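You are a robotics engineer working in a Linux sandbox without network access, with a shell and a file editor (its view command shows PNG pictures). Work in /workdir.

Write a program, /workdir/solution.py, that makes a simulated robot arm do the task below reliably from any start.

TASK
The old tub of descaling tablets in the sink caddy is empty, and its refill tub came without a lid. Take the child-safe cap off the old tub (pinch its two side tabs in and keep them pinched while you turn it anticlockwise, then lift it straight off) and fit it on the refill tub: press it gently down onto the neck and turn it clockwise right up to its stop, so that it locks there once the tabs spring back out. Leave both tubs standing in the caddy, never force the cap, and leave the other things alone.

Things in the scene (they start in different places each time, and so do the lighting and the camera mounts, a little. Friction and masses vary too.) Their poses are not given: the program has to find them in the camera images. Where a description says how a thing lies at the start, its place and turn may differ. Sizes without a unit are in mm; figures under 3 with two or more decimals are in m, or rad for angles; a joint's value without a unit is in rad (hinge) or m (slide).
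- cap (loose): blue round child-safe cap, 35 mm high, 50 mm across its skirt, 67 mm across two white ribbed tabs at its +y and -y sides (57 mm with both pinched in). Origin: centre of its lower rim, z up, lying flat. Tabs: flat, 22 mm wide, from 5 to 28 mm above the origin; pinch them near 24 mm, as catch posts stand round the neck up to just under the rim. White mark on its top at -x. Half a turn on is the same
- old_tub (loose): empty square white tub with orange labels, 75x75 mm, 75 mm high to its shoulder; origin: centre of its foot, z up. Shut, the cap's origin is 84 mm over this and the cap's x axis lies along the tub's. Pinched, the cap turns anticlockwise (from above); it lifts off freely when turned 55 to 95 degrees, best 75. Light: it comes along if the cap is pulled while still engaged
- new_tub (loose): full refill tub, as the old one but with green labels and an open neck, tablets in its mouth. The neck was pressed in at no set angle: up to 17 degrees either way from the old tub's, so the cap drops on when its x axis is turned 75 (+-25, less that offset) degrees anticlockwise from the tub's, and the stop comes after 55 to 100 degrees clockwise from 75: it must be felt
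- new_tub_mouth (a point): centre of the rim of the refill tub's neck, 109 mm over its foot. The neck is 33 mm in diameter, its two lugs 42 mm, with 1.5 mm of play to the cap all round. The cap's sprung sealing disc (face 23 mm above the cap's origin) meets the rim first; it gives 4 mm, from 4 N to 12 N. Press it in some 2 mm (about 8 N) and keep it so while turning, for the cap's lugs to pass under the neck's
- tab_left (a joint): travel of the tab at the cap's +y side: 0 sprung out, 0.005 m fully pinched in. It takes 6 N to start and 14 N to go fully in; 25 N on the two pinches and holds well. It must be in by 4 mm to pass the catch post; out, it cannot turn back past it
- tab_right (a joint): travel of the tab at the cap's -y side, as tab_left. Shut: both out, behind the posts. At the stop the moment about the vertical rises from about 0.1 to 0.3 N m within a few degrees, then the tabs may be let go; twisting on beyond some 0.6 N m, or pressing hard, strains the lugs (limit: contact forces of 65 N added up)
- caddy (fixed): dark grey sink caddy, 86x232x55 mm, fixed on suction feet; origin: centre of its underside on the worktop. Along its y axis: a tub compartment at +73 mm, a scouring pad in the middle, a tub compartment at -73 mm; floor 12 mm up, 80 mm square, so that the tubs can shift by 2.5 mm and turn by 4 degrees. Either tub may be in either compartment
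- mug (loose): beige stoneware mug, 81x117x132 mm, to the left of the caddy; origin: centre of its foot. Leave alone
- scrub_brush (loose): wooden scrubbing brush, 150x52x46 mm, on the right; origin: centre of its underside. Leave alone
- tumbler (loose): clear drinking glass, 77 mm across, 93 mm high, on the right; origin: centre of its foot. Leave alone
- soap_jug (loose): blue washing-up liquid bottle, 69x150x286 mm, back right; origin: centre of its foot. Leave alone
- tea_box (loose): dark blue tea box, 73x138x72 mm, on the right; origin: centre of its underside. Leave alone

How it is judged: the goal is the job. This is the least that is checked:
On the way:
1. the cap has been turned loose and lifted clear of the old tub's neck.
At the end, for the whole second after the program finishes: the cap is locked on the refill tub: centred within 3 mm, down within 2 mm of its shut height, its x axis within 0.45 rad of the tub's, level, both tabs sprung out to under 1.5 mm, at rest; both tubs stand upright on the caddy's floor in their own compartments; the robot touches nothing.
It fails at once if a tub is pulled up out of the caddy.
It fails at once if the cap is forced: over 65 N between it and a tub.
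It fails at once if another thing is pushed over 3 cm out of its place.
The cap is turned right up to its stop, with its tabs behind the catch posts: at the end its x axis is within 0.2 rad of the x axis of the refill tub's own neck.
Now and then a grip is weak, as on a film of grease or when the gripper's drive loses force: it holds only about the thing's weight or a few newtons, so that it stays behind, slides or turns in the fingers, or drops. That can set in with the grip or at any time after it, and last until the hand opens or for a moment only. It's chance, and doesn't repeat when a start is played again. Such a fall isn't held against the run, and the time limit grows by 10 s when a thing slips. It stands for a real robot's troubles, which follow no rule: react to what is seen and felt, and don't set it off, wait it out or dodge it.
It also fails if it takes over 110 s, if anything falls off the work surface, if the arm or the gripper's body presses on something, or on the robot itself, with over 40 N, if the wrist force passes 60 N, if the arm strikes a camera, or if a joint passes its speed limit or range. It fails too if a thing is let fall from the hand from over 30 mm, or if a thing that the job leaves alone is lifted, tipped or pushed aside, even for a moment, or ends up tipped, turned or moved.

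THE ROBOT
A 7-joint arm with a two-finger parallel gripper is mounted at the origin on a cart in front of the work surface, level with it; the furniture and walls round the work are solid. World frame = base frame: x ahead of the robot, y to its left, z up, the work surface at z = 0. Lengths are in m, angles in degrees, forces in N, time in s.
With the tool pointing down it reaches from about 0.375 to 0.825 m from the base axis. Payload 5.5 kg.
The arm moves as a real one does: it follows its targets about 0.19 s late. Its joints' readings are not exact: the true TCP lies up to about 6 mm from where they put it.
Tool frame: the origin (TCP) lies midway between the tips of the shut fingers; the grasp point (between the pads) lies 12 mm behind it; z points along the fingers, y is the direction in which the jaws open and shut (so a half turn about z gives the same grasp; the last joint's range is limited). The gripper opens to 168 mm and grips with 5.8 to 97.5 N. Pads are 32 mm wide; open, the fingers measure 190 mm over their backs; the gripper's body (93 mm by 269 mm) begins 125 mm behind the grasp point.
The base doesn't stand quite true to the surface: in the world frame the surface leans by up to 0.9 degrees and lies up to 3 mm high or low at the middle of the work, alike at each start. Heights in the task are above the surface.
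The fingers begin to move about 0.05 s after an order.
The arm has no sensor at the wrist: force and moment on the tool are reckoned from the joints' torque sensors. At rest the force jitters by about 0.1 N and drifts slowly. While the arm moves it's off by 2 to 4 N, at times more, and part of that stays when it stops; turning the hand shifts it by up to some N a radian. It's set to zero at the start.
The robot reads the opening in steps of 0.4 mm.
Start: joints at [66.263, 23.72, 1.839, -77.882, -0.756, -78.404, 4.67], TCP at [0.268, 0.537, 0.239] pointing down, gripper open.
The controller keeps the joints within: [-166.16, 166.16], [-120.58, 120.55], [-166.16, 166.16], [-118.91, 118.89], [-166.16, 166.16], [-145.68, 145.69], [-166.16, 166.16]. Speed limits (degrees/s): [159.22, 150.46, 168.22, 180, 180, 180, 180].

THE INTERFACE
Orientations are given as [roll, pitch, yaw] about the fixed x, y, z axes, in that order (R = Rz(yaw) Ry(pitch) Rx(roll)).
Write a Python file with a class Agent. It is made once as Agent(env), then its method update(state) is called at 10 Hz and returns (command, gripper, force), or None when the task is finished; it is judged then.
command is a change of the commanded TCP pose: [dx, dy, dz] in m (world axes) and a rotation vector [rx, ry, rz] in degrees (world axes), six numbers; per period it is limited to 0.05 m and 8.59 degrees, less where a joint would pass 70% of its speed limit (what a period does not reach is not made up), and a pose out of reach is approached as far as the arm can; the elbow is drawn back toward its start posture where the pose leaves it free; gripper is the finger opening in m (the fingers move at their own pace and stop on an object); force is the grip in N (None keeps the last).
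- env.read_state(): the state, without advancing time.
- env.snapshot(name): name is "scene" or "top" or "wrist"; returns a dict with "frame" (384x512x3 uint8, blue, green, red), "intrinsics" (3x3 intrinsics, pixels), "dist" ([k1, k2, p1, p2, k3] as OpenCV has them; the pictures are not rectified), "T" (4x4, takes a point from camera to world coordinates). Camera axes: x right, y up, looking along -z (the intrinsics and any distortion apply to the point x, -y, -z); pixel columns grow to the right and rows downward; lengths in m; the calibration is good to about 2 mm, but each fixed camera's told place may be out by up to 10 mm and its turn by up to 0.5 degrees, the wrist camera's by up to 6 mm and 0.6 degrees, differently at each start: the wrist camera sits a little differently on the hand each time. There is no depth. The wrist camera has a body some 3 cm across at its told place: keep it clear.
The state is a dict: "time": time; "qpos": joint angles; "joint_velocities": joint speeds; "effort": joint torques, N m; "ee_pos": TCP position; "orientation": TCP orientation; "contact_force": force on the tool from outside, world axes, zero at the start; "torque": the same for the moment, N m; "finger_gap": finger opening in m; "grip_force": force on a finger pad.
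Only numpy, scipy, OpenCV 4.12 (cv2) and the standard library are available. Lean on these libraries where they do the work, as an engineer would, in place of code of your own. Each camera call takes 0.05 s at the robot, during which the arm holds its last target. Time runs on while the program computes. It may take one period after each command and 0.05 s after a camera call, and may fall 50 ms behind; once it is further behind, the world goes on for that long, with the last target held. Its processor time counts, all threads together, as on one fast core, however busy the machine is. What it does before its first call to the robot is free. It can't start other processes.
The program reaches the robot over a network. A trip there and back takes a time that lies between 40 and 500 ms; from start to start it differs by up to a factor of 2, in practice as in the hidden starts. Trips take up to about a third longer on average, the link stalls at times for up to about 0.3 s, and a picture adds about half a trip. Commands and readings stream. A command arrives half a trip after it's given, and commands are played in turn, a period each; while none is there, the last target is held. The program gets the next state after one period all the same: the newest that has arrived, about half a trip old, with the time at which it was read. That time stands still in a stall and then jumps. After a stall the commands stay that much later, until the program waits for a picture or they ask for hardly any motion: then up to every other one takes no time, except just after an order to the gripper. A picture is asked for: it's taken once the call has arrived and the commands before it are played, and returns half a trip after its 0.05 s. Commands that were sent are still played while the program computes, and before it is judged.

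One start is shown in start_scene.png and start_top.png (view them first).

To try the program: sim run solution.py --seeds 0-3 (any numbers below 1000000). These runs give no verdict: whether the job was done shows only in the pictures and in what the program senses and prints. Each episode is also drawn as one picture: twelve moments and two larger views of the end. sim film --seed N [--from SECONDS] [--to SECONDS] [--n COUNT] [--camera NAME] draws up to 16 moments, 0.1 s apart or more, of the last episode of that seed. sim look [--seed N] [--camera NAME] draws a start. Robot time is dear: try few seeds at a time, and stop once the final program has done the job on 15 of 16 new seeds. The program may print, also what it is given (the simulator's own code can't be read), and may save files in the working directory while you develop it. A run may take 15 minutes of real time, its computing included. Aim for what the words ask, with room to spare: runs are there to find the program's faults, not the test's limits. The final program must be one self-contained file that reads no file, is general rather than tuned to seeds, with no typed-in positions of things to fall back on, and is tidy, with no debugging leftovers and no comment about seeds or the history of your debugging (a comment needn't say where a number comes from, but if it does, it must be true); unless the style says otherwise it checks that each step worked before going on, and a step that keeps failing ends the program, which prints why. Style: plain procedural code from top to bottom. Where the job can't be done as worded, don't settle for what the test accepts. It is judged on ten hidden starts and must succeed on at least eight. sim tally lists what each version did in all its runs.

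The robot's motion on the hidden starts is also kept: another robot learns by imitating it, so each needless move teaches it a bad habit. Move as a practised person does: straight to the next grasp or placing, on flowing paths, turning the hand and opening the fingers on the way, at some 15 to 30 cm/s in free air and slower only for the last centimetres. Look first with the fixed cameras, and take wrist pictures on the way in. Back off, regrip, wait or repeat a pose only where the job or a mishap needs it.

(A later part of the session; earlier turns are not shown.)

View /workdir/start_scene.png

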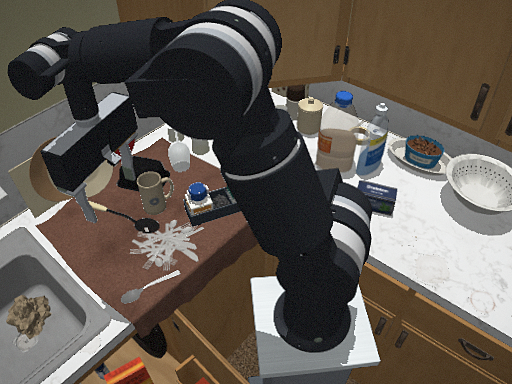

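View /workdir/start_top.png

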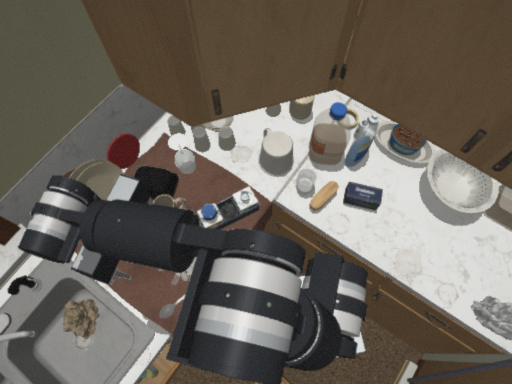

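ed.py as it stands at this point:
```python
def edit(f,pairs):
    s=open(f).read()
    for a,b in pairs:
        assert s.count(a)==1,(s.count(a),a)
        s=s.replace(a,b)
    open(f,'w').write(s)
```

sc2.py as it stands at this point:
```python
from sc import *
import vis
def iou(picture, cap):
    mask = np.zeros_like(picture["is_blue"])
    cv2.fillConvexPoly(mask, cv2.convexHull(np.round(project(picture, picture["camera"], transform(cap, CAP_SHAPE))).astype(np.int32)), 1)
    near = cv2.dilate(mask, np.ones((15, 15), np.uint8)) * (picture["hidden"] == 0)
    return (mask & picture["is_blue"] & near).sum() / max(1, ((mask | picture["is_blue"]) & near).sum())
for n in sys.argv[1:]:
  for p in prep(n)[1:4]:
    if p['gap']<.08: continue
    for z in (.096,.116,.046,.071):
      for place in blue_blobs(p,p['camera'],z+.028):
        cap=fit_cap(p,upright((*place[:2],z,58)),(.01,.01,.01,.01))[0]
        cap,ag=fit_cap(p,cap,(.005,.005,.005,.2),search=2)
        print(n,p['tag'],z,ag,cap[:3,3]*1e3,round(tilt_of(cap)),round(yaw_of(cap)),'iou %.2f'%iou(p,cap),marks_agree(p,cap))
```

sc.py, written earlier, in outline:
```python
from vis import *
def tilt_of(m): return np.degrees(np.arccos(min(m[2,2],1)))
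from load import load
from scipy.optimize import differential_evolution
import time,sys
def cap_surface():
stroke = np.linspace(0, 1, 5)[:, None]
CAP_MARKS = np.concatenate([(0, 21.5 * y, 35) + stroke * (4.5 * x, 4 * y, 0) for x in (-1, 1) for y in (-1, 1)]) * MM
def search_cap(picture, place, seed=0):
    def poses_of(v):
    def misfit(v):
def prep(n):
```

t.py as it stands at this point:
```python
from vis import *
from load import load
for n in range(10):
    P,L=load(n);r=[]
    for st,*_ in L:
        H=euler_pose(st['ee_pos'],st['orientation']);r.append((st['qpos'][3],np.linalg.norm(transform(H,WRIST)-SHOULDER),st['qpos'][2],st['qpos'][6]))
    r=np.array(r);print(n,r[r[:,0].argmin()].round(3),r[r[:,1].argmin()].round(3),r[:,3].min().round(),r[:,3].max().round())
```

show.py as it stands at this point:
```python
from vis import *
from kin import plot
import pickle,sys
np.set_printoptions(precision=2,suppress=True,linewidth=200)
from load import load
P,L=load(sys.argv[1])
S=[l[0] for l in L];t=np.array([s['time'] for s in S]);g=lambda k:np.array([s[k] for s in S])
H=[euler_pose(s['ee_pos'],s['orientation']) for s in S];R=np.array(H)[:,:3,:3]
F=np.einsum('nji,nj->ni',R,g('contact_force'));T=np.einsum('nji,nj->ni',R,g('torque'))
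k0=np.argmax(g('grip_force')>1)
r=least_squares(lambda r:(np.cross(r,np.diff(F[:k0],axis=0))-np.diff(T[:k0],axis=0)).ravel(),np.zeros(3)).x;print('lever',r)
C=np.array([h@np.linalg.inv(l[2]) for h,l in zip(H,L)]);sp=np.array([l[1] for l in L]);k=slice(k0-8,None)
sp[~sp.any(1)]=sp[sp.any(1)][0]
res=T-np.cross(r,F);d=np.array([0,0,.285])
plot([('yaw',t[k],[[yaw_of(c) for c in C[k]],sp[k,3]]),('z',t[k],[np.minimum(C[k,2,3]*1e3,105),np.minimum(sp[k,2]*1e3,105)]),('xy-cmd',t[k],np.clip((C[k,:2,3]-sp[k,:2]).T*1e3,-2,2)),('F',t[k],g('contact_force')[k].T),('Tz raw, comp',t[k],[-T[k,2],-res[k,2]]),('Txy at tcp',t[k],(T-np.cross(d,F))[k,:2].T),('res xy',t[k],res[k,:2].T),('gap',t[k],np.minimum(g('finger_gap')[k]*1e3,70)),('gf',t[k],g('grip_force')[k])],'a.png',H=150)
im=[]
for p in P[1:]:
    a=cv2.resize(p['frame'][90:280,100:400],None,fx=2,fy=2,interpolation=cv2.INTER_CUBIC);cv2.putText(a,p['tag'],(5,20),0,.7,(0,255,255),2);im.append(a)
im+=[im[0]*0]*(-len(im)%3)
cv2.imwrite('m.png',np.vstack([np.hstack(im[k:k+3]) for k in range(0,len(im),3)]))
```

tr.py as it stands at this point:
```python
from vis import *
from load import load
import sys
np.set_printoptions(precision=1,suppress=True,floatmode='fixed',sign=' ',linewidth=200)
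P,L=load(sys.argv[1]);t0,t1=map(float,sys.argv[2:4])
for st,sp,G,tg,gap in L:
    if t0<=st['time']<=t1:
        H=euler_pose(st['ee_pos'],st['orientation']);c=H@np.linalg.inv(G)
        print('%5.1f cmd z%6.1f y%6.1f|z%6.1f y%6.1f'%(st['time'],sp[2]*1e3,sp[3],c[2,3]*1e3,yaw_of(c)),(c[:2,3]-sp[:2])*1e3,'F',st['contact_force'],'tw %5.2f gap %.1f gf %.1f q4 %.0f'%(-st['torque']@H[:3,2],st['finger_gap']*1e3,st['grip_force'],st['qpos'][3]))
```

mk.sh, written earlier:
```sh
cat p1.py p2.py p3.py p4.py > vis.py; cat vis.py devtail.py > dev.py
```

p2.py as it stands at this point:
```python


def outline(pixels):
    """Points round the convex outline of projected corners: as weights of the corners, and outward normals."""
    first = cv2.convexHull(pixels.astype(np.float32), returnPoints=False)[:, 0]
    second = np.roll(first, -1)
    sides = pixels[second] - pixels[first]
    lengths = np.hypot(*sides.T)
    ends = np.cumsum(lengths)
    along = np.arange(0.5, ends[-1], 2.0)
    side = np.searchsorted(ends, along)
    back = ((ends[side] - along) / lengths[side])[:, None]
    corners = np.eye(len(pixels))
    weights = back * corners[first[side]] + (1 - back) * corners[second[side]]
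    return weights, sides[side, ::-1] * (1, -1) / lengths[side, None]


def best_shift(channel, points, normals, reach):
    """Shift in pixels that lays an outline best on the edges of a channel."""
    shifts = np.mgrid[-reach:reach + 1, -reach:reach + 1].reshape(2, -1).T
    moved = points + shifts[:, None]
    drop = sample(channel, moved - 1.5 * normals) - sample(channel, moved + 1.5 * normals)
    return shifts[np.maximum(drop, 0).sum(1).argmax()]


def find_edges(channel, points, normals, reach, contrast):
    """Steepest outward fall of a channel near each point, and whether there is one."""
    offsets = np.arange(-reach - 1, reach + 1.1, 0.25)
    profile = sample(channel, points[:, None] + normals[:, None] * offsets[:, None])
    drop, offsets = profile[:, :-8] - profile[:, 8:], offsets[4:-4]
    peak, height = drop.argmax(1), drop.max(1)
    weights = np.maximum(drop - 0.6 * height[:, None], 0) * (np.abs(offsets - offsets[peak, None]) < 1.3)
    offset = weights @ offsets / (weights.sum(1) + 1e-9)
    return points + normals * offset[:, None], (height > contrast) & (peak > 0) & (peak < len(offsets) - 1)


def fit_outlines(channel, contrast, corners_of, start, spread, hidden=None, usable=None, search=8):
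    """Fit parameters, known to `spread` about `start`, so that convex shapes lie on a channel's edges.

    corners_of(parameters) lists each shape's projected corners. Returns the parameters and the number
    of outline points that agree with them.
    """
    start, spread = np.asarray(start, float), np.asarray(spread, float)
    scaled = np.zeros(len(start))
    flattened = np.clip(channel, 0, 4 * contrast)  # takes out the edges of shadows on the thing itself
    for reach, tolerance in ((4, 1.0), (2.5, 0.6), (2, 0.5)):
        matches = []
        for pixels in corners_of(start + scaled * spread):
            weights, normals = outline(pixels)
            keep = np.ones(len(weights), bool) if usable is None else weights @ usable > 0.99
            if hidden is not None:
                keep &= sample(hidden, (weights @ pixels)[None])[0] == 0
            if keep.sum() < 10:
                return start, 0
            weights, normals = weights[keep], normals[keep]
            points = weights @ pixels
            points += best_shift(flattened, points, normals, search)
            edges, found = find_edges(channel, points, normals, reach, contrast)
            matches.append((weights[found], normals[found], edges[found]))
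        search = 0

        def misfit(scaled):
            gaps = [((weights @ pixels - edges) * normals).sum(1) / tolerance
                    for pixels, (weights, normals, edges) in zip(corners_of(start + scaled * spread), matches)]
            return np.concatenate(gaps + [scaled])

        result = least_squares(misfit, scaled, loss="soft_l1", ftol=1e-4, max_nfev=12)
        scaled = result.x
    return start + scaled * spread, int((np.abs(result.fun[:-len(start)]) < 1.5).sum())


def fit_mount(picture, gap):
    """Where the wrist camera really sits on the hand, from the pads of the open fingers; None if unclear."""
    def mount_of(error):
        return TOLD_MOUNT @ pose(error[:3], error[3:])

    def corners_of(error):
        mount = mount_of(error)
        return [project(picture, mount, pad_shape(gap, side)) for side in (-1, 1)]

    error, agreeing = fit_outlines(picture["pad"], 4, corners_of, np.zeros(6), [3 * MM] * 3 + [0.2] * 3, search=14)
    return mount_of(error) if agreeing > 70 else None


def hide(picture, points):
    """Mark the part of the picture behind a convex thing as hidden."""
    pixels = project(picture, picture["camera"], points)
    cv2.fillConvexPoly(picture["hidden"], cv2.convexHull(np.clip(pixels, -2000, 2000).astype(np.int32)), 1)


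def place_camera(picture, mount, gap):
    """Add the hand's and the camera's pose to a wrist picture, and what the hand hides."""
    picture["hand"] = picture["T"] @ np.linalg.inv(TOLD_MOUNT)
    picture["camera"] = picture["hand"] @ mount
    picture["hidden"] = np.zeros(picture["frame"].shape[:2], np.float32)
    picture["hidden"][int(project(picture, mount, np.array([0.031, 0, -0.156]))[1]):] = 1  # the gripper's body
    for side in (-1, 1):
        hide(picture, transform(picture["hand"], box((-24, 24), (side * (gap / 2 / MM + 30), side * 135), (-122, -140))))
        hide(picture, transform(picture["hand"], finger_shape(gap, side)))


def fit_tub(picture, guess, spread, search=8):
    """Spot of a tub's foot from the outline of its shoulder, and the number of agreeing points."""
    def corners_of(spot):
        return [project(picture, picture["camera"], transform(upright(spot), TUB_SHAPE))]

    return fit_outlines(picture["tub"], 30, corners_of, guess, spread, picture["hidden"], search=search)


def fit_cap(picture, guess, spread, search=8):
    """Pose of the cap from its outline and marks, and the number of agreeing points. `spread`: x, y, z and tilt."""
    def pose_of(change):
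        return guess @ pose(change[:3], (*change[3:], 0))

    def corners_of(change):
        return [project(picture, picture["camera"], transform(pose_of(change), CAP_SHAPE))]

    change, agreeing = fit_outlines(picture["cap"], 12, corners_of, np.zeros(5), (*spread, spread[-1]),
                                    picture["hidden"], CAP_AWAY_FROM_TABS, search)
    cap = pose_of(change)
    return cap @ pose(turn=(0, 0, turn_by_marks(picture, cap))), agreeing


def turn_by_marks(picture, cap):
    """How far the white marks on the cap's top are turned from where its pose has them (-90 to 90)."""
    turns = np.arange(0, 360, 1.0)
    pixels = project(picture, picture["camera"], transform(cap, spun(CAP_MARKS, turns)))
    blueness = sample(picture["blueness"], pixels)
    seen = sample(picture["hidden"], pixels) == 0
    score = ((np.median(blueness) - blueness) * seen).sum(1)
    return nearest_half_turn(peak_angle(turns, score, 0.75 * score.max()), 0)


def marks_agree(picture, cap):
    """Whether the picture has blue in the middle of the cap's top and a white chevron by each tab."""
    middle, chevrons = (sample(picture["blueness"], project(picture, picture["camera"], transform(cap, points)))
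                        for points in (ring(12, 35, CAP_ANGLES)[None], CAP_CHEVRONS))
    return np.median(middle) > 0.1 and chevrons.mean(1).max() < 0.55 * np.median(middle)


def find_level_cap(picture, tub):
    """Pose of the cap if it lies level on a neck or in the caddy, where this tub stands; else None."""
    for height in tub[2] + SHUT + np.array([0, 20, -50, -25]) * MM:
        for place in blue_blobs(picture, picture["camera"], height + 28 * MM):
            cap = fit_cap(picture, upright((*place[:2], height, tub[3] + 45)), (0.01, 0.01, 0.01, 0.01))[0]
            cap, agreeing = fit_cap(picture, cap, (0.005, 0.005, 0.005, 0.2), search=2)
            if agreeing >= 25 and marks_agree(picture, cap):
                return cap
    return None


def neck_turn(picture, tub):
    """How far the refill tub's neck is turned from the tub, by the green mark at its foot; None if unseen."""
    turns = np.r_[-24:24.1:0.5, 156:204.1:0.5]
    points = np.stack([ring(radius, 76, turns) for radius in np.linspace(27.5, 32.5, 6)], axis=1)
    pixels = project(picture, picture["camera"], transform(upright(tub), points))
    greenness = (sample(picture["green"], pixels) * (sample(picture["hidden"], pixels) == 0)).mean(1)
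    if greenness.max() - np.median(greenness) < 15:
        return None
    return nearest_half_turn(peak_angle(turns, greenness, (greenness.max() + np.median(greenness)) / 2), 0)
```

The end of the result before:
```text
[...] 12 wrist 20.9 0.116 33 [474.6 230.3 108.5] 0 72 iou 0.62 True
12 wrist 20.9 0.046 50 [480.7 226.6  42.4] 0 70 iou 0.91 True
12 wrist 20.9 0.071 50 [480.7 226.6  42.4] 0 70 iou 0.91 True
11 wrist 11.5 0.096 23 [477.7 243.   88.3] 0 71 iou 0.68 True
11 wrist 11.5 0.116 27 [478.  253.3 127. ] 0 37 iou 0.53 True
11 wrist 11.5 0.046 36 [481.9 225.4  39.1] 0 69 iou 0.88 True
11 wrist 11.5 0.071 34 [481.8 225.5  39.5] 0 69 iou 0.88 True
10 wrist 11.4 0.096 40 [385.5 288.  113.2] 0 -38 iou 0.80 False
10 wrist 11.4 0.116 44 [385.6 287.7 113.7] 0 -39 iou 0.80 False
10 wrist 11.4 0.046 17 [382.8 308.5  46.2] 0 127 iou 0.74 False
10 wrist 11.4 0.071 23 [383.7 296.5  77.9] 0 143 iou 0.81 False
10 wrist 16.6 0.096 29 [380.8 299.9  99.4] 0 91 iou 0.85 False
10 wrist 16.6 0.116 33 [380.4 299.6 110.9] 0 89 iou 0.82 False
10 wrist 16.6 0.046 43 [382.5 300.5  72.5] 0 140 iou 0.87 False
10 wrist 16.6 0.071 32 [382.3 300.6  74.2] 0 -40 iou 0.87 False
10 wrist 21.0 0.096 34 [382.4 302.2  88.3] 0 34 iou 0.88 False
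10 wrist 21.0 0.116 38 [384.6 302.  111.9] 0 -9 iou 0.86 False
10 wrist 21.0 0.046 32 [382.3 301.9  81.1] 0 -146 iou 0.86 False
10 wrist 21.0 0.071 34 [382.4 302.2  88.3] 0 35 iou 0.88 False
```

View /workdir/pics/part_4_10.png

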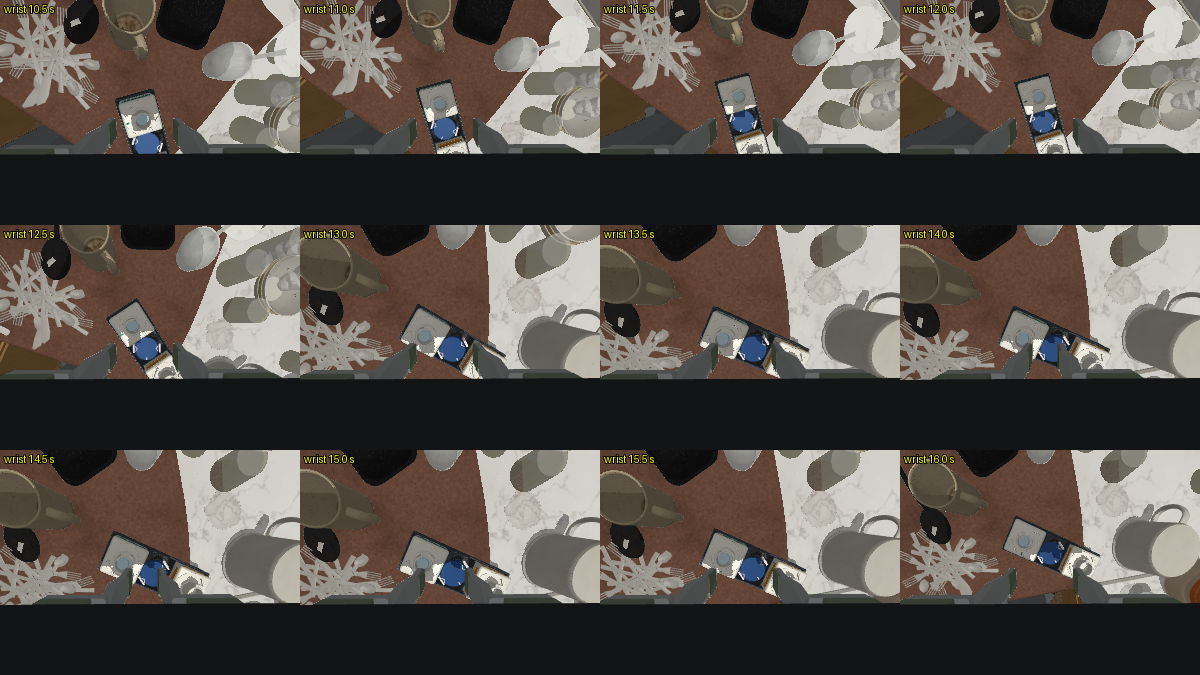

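```bash
cd /workdir && python3 - <<'E'
from ed import edit
edit('p2.py',[('''    """Whether the picture has blue in the middle of the cap's top and a white chevron by each tab."""
    middle, chevrons = (sample(picture["blueness"], project(picture, picture["camera"], transform(cap, points)))
                        for points in (ring(12, 35, CAP_ANGLES)[None], CAP_CHEVRONS))
    return np.median(middle) > 0.1 and chevrons.mean(1).max() < 0.55 * np.median(middle)
''','''    """Whether the picture has blue all round the cap's top and a white chevron by each tab."""
    top, chevrons = (sample(picture["blueness"], project(picture, picture["camera"], transform(cap, points)))
                     for points in (ring(24, 35, CAP_ANGLES)[None], CAP_CHEVRONS))
    blue = np.median(top)
    return blue > 0.1 and (top > 0.5 * blue).mean() > 0.75 and chevrons.mean(1).max() < 0.55 * blue
''')])
E
sh mk.sh; python3 sc2.py 12 11 10 | awk '{print $1,$3,$4,$(NF-1),$NF}' | tr '\n' ';'; cat > sc4.py <<'E'
from sc import *
for n in sys.argv[1:]:
  r=[]
  for p in prep(n):
    if p['gap']<.08: continue
    cap=find_level_cap(p,np.array([0,0,.01,40]))
    if cap is None: r.append(None);continue
    top, ch = (sample(p["blueness"], project(p, p["camera"], transform(cap, q))) for q in (ring(24, 35, CAP_ANGLES)[None], CAP_CHEVRONS));b=np.median(top)
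    r.append('z%.0f b%.2f f%.2f c%.2f'%(cap[2,3]*1e3,b,(top>.5*b).mean(),ch.mean(1).max()/b))
  print(n,r)
E
echo; python3 sc4.py 1 2 3 4 5 6 7 8 9 10 11 12 13 14
```

```text
12 11.5 0.096 0.72 False;12 11.5 0.116 0.53 False;12 11.5 0.046 0.88 True;12 11.5 0.071 0.88 True;12 16.3 0.096 0.64 False;12 16.3 0.116 0.63 False;12 16.3 0.046 0.91 True;12 16.3 0.071 0.91 True;12 20.9 0.096 0.62 False;12 20.9 0.116 0.62 False;12 20.9 0.046 0.91 True;12 20.9 0.071 0.91 True;11 11.5 0.096 0.68 False;11 11.5 0.116 0.53 False;11 11.5 0.046 0.88 True;11 11.5 0.071 0.88 True;10 11.4 0.096 0.80 False;10 11.4 0.116 0.80 False;10 11.4 0.046 0.74 False;10 11.4 0.071 0.81 False;10 16.6 0.096 0.85 False;10 16.6 0.116 0.82 False;10 16.6 0.046 0.87 False;10 16.6 0.071 0.87 False;10 21.0 0.096 0.88 False;10 21.0 0.116 0.86 False;10 21.0 0.046 0.86 False;10 21.0 0.071 0.88 False;
1 ['z94 b0.49 f0.88 c0.07', 'z92 b0.49 f0.88 c0.08']
2 ['z92 b0.44 f0.90 c-0.03', 'z94 b0.37 f0.90 c0.01']
3 ['z96 b0.45 f0.90 c-0.07', 'z95 b0.46 f0.90 c-0.05', 'z95 b0.46 f0.90 c-0.03', 'z96 b0.46 f0.90 c-0.04', 'z96 b0.45 f0.90 c-0.05', 'z97 b0.46 f0.90 c-0.00', 'z95 b0.46 f0.88 c-0.02']
4 ['z93 b0.36 f0.90 c0.09', 'z95 b0.32 f0.90 c-0.00', 'z96 b0.30 f0.90 c-0.01', 'z94 b0.36 f0.90 c-0.02']
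5 ['z94 b0.41 f0.90 c0.07', 'z97 b0.48 f0.90 c0.13', 'z98 b0.45 f0.81 c0.09', 'z96 b0.44 f0.90 c0.04', 'z92 b0.50 f0.90 c0.04']
6 ['z94 b0.31 f0.90 c-0.06', 'z95 b0.38 f0.88 c0.02', 'z97 b0.36 f0.90 c0.16', 'z97 b0.37 f0.90 c0.27', 'z96 b0.38 f0.90 c-0.03', 'z94 b0.32 f0.90 c-0.03']
7 ['z94 b0.41 f0.90 c0.07', 'z96 b0.46 f0.90 c-0.00', 'z95 b0.40 f0.90 c-0.00', 'z95 b0.42 f0.90 c0.07']
8 ['z94 b0.44 f0.90 c0.08', 'z93 b0.44 f0.90 c0.07']
9 ['z95 b0.28 f0.90 c-0.12', 'z96 b0.31 f0.90 c-0.09', 'z96 b0.33 f0.90 c-0.05', 'z96 b0.34 f0.90 c0.06', 'z95 b0.31 f0.90 c0.01', 'z95 b0.36 f0.90 c0.05']
10 ['z92 b0.41 f0.90 c-0.01', None, None, None, None]
11 ['z95 b0.45 f0.90 c-0.07', 'z38 b0.36 f0.90 c0.51']
12 ['z95 b0.45 f0.90 c-0.07', 'z38 b0.36 f0.90 c0.50', 'z42 b0.43 f0.90 c0.24', 'z42 b0.40 f0.90 c0.08', 'z42 b0.41 f0.90 c0.03', 'z42 b0.41 f0.90 c0.04']
13 ['z94 b0.44 f0.90 c0.08', 'z92 b0.45 f0.90 c0.06']
14 ['z94 b0.31 f0.90 c-0.06', 'z97 b0.38 f0.90 c-0.03', 'z96 b0.38 f0.90 c-0.01', 'z94 b0.33 f0.90 c-0.05']
```

```bash
cd /workdir && sed -i 's/chevrons.mean(1).max() < 0.55 \* blue/chevrons.mean(1).max() < 0.65 * blue/' p2.py && sh mk.sh; cat vis.py j4.py devtail.py > probe.py; echo 1.4 > drop.txt; sim run probe.py --seeds 10; sim run dev.py --seeds 40-43
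```

```text
seed 10: ran (12.99 s, 0.07 s of it while the program computed)
  peaks (forces smoothed over 0.04 s; joint_speed as a share of its limit): {'wrist_N': 8.98, 'joint_speed': 0.33}
  printed:
    log 15
    found [500.  150.4  11.6  13.2] [469.7 290.9  10.   19.6] 12.131923555579826 63 134
    plan open(0,9,0):37 open(0,9,0):23 carry(0,9,0):19 close(0,9,0):38 close(0,9,0):38 close(0,9,0):51
    gap 58.1 58.9
    9.7 s: the cap slipped out of the fingers
    plan carry(-114,0,13):-7 close(0,3,0):20 close(0,3,0):20 close(0,3,0):40
    stopped: there is no room for the hand to take and turn the cap
seed 10 drawn, picture: /workdir/pics/film_28_10.png
1 run
seed 40: ran (25.66 s, 0.1 s of it while the program computed)
  peaks (forces smoothed over 0.04 s; joint_speed as a share of its limit): {'wrist_N': 12.27, 'joint_speed': 0.31}
  printed:
    log 19
    found [427.3 301.    8.2  18.4] [474.3 163.   11.5  28.6] 18.030113282040784 65 97
    plan open(0,3,0):81 open(0,3,0):52 carry(0,3,0):21 close(0,3,0):24 close(0,3,0):49 close(0,3,0):60
    gap 57.0 57.4
    lineup 71 [-0.3  0.1  0.5] [0.2 0.7 0.1]
    refit 58 [-0.7 -1.7 -0.3 -0.2]
    contact 0.9113533427024256
    stop -5.8 -6.5 0.17 0.41
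    refit 96 [-0.3  1.  -0.3 -1.2]
    end -2.548794388029634 [ 0.4 -0.  -2.1]
    tabs [8.  7.7 7.7]
    done: the cap is locked on the refill tub
seed 41: ran (27.33 s)
  peaks (forces smoothed over 0.04 s; joint_speed as a share of its limit): {'wrist_N': 13.33, 'joint_speed': 0.32}
  printed:
    log 18
    found [412.7 276.2   7.7  29.5] [483.  149.8  11.3  17.1] 29.963183497354727 65 78
    plan open(0,3,0):83 open(0,3,0):59 carry(0,3,0):24 close(0,3,0):28 close(0,3,0):54 close(0,3,0):53
    gap 57.0 57.4
    lineup 65 [0.3 0.3 2.2] [ 0.2  1.2 -0.1]
    refit 57 [ 0.4 -2.1  0.   0.1]
    contact 2.3087609440899106
    stop -8.9 -9.7 0.15 0.35
    refit 108 [-0.1  1.6 -0.6 -3.1]
    end -3.8761385434903843 [ 0.7 -0.3 -1.2]
    tabs [7.8 7.7 7.7]
    done: the cap is locked on the refill tub
seed 42: ran (34.19 s, 0.05 s of it while the program computed)
  peaks (forces smoothed over 0.04 s; joint_speed as a share of its limit): {'wrist_N': 13.93, 'joint_speed': 0.43}
  printed:
    log 16
    found [584.1 279.1   9.8  39.6] [492.1 392.9   9.2  24.3] 39.94145678648903 61 142
    plan open(0,15,16):1 open(-78,0,21):19 carry(-78,0,21):15 close(0,9,0):17 close(0,9,0):25 close(0,9,0):41
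    gap 59.9 59.8
    released -0.5171293038222373 [ 1.6  0.5 -0.1] 76
    plan open(-78,0,21):18 carry(-78,0,21):15 close(0,9,0):17 close(0,9,0):25 close(0,9,0):41
    gap 53.8 53.4
    lineup 42 [-0.2  0.6 -2.3] [-0.4 -0.3 -0. ]
    refit 34 [1.5 0.9 0.  0.4]
    contact 1.979523064120123
    released -2.4878371546498954 [-0.8  0.7  1.5] 81
    refit 101 [-0.4  0.3 -0.7 -0.4]
    plan close(0,9,0):15 close(0,9,0):24 close(0,9,0):40
    gap 58.1 58.9
    stop -0.3 -1.4 0.21 0.34
    refit 97 [ 0.1  0.6  1.  -0.3]
    end 0.155558794692638 [-0.4  0.3 -0.1]
    tabs [8.5 8.3 8.2]
    done: the cap is locked on the refill tub
seed 43: ran (29.77 s, 0.07 s of it while the program computed)
  peaks (forces smoothed over 0.04 s; joint_speed as a share of its limit): {'wrist_N': 18.54, 'joint_speed': 0.42}
  printed:
    log 17
    found [531.7 217.3   9.9  40.7] [436.5 327.1   8.6  56.8] 42.0599250156029 61 141
    plan open(0,16,0):12 open(0,16,0):11 carry(0,16,0):5 close(0,16,0):16 close(0,16,0):39 close(0,16,0):66
    gap 60.3 60.4
    lineup 56 [-0.4  0.7  0. ] [-0.1  0.9  1. ]
    refit 42 [-0.9 -1.1  0.1  0.1]
    the cap caught on the neck
    lineup 56 [ 0.   0.1 -0. ] [ 0.1  0.8 -0. ]
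    refit 49 [1.6 1.9 0.6 0.3]
    contact 2.7995732459507594
    stop -0.8 -1.7 0.16 0.18
    stop -2.2 -1.9 0.17 0.03
    stop -3.4 -4.0 0.16 0.16
    stop -4.6 -5.1 0.17 0.23
    refit 111 [-0.4 -0.2 -0.1 -4.5]
    end -0.5370783482730417 [ 0.8  0.4 -0.7]
    tabs [7.7 7.6 7.6]
    done: the cap is locked on the refill tub
seed 40 drawn, picture: /workdir/pics/film_32_40.png
seed 41 drawn, picture: /workdir/pics/film_32_41.png
seed 42 drawn, picture: /workdir/pics/film_32_42.png
seed 43 drawn, picture: /workdir/pics/film_32_43.png
4 run
```

```bash
cd /workdir && cat > t.py <<'E'
from sc import *
sc=SimpleNamespace(old=np.array([.5,.1504,.0116,13.2]),new=np.array([.4697,.2909,.010,19.6]),new_body_yaw=12.1,neck_seen=True)
for pl in((.4818,.2253,.039),(.481,.2266,.042),(.485,.2206,.04)):
  print([ (y,round(finger_room(upright((*pl,y))@make_grip(0,0,0,18).hand[None],sc)[0]*1e3)) for y in range(69,130,7)])
E
python3 t.py; python3 show.py 17; python3 tr.py 17 10.5 14.5
```

View /workdir/a.png

View /workdir/m.png

```text
[(69, -9), (76, -4), (83, -1), (90, 4), (97, 8), (104, 11), (111, 6), (118, 1), (125, -3)]
[(69, -8), (76, -4), (83, 0), (90, 3), (97, 7), (104, 9), (111, 4), (118, 0), (125, -5)]
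[(69, -4), (76, -1), (83, 3), (90, 8), (97, 13), (104, 16), (111, 11), (118, 6), (125, 2)]
lever [-0.15 -0.02 -0.15]
 10.6 cmd z 121.3 y 125.0|z 128.0 y 125.7 [ 0.5  0.1] F [-1.0  2.0 -2.0] tw -0.08 gap 60.3 gf 24.0 q4 -114
 10.7 cmd z 120.6 y 124.9|z 127.9 y 125.7 [ 0.6  0.3] F [-1.0  1.9 -2.0] tw -0.09 gap 60.3 gf 24.0 q4 -114
 10.8 cmd z 120.5 y 124.9|z 127.6 y 125.7 [ 0.8  0.5] F [-0.8  1.8 -1.8] tw -0.06 gap 60.3 gf 24.0 q4 -114
 10.9 cmd z 120.4 y 124.9|z 126.5 y 125.6 [ 1.1  0.7] F [-0.8  1.9 -1.3] tw -0.01 gap 60.3 gf 24.0 q4 -114
 11.0 cmd z 120.3 y 124.9|z 125.1 y 125.4 [ 1.4  1.2] F [-0.5  1.8 -1.2] tw  0.01 gap 60.3 gf 24.0 q4 -114
 11.1 cmd z 119.6 y 124.9|z 123.7 y 125.2 [ 1.5  1.7] F [-0.4  1.9 -1.2] tw  0.04 gap 60.3 gf 24.0 q4 -114
 11.2 cmd z 118.9 y 124.9|z 122.7 y 125.1 [ 1.4  1.7] F [-0.4  2.0 -1.2] tw  0.02 gap 60.3 gf 24.0 q4 -114
 11.3 cmd z 118.2 y 124.9|z 121.9 y 125.0 [ 0.9  1.1] F [ 0.0  2.4 -1.5] tw  0.14 gap 60.3 gf 24.0 q4 -114
 11.4 cmd z 117.5 y 124.9|z 121.4 y 124.9 [ 0.6  0.7] F [ 0.5  2.4 -1.4] tw  0.19 gap 60.3 gf 24.0 q4 -114
 11.5 cmd z 116.8 y 124.9|z 121.0 y 124.8 [ 0.5  0.5] F [ 1.6  3.3 -0.8] tw  0.20 gap 60.3 gf 23.9 q4 -114
 11.6 cmd z 116.1 y 124.9|z 120.4 y 124.9 [ 0.4  0.4] F [ 2.2  3.6 -0.9] tw  0.16 gap 60.3 gf 23.9 q4 -114
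 11.7 cmd z 115.4 y 124.9|z 119.6 y 124.9 [ 0.2  0.1] F [ 2.3  3.3 -1.0] tw  0.11 gap 60.3 gf 23.9 q4 -114
 11.8 cmd z 114.7 y 124.9|z 118.8 y 124.9 [ 0.1  0.1] F [ 2.4  3.7  1.2] tw  0.02 gap 60.3 gf 23.9 q4 -114
 11.9 cmd z 114.0 y 124.9|z 118.2 y 124.9 [ 0.4  0.3] F [ 2.7  4.0  7.1] tw  0.02 gap 60.3 gf 24.0 q4 -114
 12.0 cmd z 114.6 y 124.9|z 117.8 y 124.9 [ 0.6  0.3] F [  1.4   3.2  13.5] tw -0.01 gap 60.3 gf 24.3 q4 -114
 12.1 cmd z 116.2 y 124.9|z 117.3 y 124.9 [ 0.8  0.4] F [  0.3   3.0  18.9] tw -0.01 gap 60.3 gf 24.5 q4 -114
 12.2 cmd z 118.5 y 124.9|z 116.3 y 124.9 [ 0.2  0.2] F [ 2.5  5.3  0.7] tw  0.06 gap 60.3 gf 23.9 q4 -114
 12.3 cmd z 121.2 y 124.9|z 115.0 y 124.9 [-0.5 -0.2] F [ 1.4  3.9 -0.2] tw  0.11 gap 60.3 gf 23.9 q4 -114
 12.4 cmd z 123.9 y 124.9|z 114.2 y 124.9 [-0.6 -0.3] F [ 1.8  4.3 -0.2] tw  0.14 gap 60.3 gf 23.9 q4 -114
 12.5 cmd z 126.0 y 124.9|z 114.1 y 124.9 [-0.8 -0.6] F [ 1.1  4.0 -1.2] tw  0.17 gap 60.3 gf 23.9 q4 -114
 12.6 cmd z 127.3 y 124.9|z 115.2 y 124.9 [ 0.1  0.3] F [ 0.1  3.1 -2.3] tw -0.08 gap 60.3 gf 23.9 q4 -114
 12.7 cmd z 127.6 y 124.9|z 116.7 y 124.9 [ 0.5  0.5] F [ 0.4  2.4 -3.2] tw -0.13 gap 60.3 gf 23.9 q4 -114
 12.8 cmd z 127.6 y 124.9|z 118.9 y 124.9 [ 0.1  0.1] F [ 0.4  2.9 -3.9] tw -0.14 gap 60.3 gf 23.9 q4 -114
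 12.9 cmd z 127.6 y 124.9|z 122.3 y 124.9 [ 0.3  0.2] F [ 1.0  2.1 -4.0] tw -0.14 gap 60.3 gf 23.9 q4 -114
 13.0 cmd z 127.6 y 124.9|z 125.3 y 124.9 [ 0.4  0.3] F [-0.5  1.3 -3.5] tw -0.14 gap 60.3 gf 24.0 q4 -113
 13.1 cmd z 127.6 y 124.9|z 127.0 y 124.9 [ 0.1  0.2] F [-0.7  0.9 -3.6] tw -0.18 gap 60.3 gf 24.0 q4 -113
 13.2 cmd z 127.6 y 124.9|z 127.8 y 124.9 [ 0.1  0.2] F [-0.6  1.0 -3.8] tw -0.16 gap 60.3 gf 24.0 q4 -113
 13.3 cmd z 127.0 y 124.9|z 128.1 y 124.9 [-0.0  0.0] F [-0.7  1.0 -3.5] tw -0.16 gap 60.3 gf 24.0 q4 -113
 13.8 cmd z 125.4 y 125.0|z 129.3 y 124.9 [-0.1 -0.1] F [-0.3  1.2 -2.7] tw -0.08 gap 60.3 gf 24.0 q4 -113
 13.9 cmd z 123.4 y 125.1|z 129.0 y 124.9 [-0.7 -0.7] F [-0.3  1.3 -2.5] tw -0.05 gap 60.3 gf 24.0 q4 -113
 14.0 cmd z 121.8 y 125.2|z 128.5 y 124.9 [-1.2 -1.4] F [-0.2  1.5 -2.2] tw -0.00 gap 60.3 gf 24.0 q4 -113
 14.1 cmd z 121.2 y 125.2|z 128.2 y 124.9 [-1.5 -1.8] F [-0.3  1.5 -2.0] tw -0.01 gap 60.3 gf 24.0 q4 -113
 14.2 cmd z 121.1 y 125.2|z 127.4 y 124.9 [-1.8 -2.0] F [-0.5  2.0 -1.5] tw  0.00 gap 60.3 gf 24.0 q4 -113
 14.3 cmd z 121.0 y 125.2|z 125.9 y 125.0 [-2.4 -2.5] F [-0.9  2.0 -0.8] tw -0.02 gap 60.3 gf 24.0 q4 -113
 14.4 cmd z 120.3 y 125.2|z 124.4 y 125.1 [-1.4 -1.6] F [-4.4 -0.8 12.1] tw -0.16 gap 60.3 gf 24.5 q4 -113
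 14.5 cmd z 119.6 y 125.2|z 123.1 y 125.1 [-0.7 -0.8] F [-1.8  1.1 -1.0] tw -0.17 gap 60.3 gf 24.0 q4 -113
```

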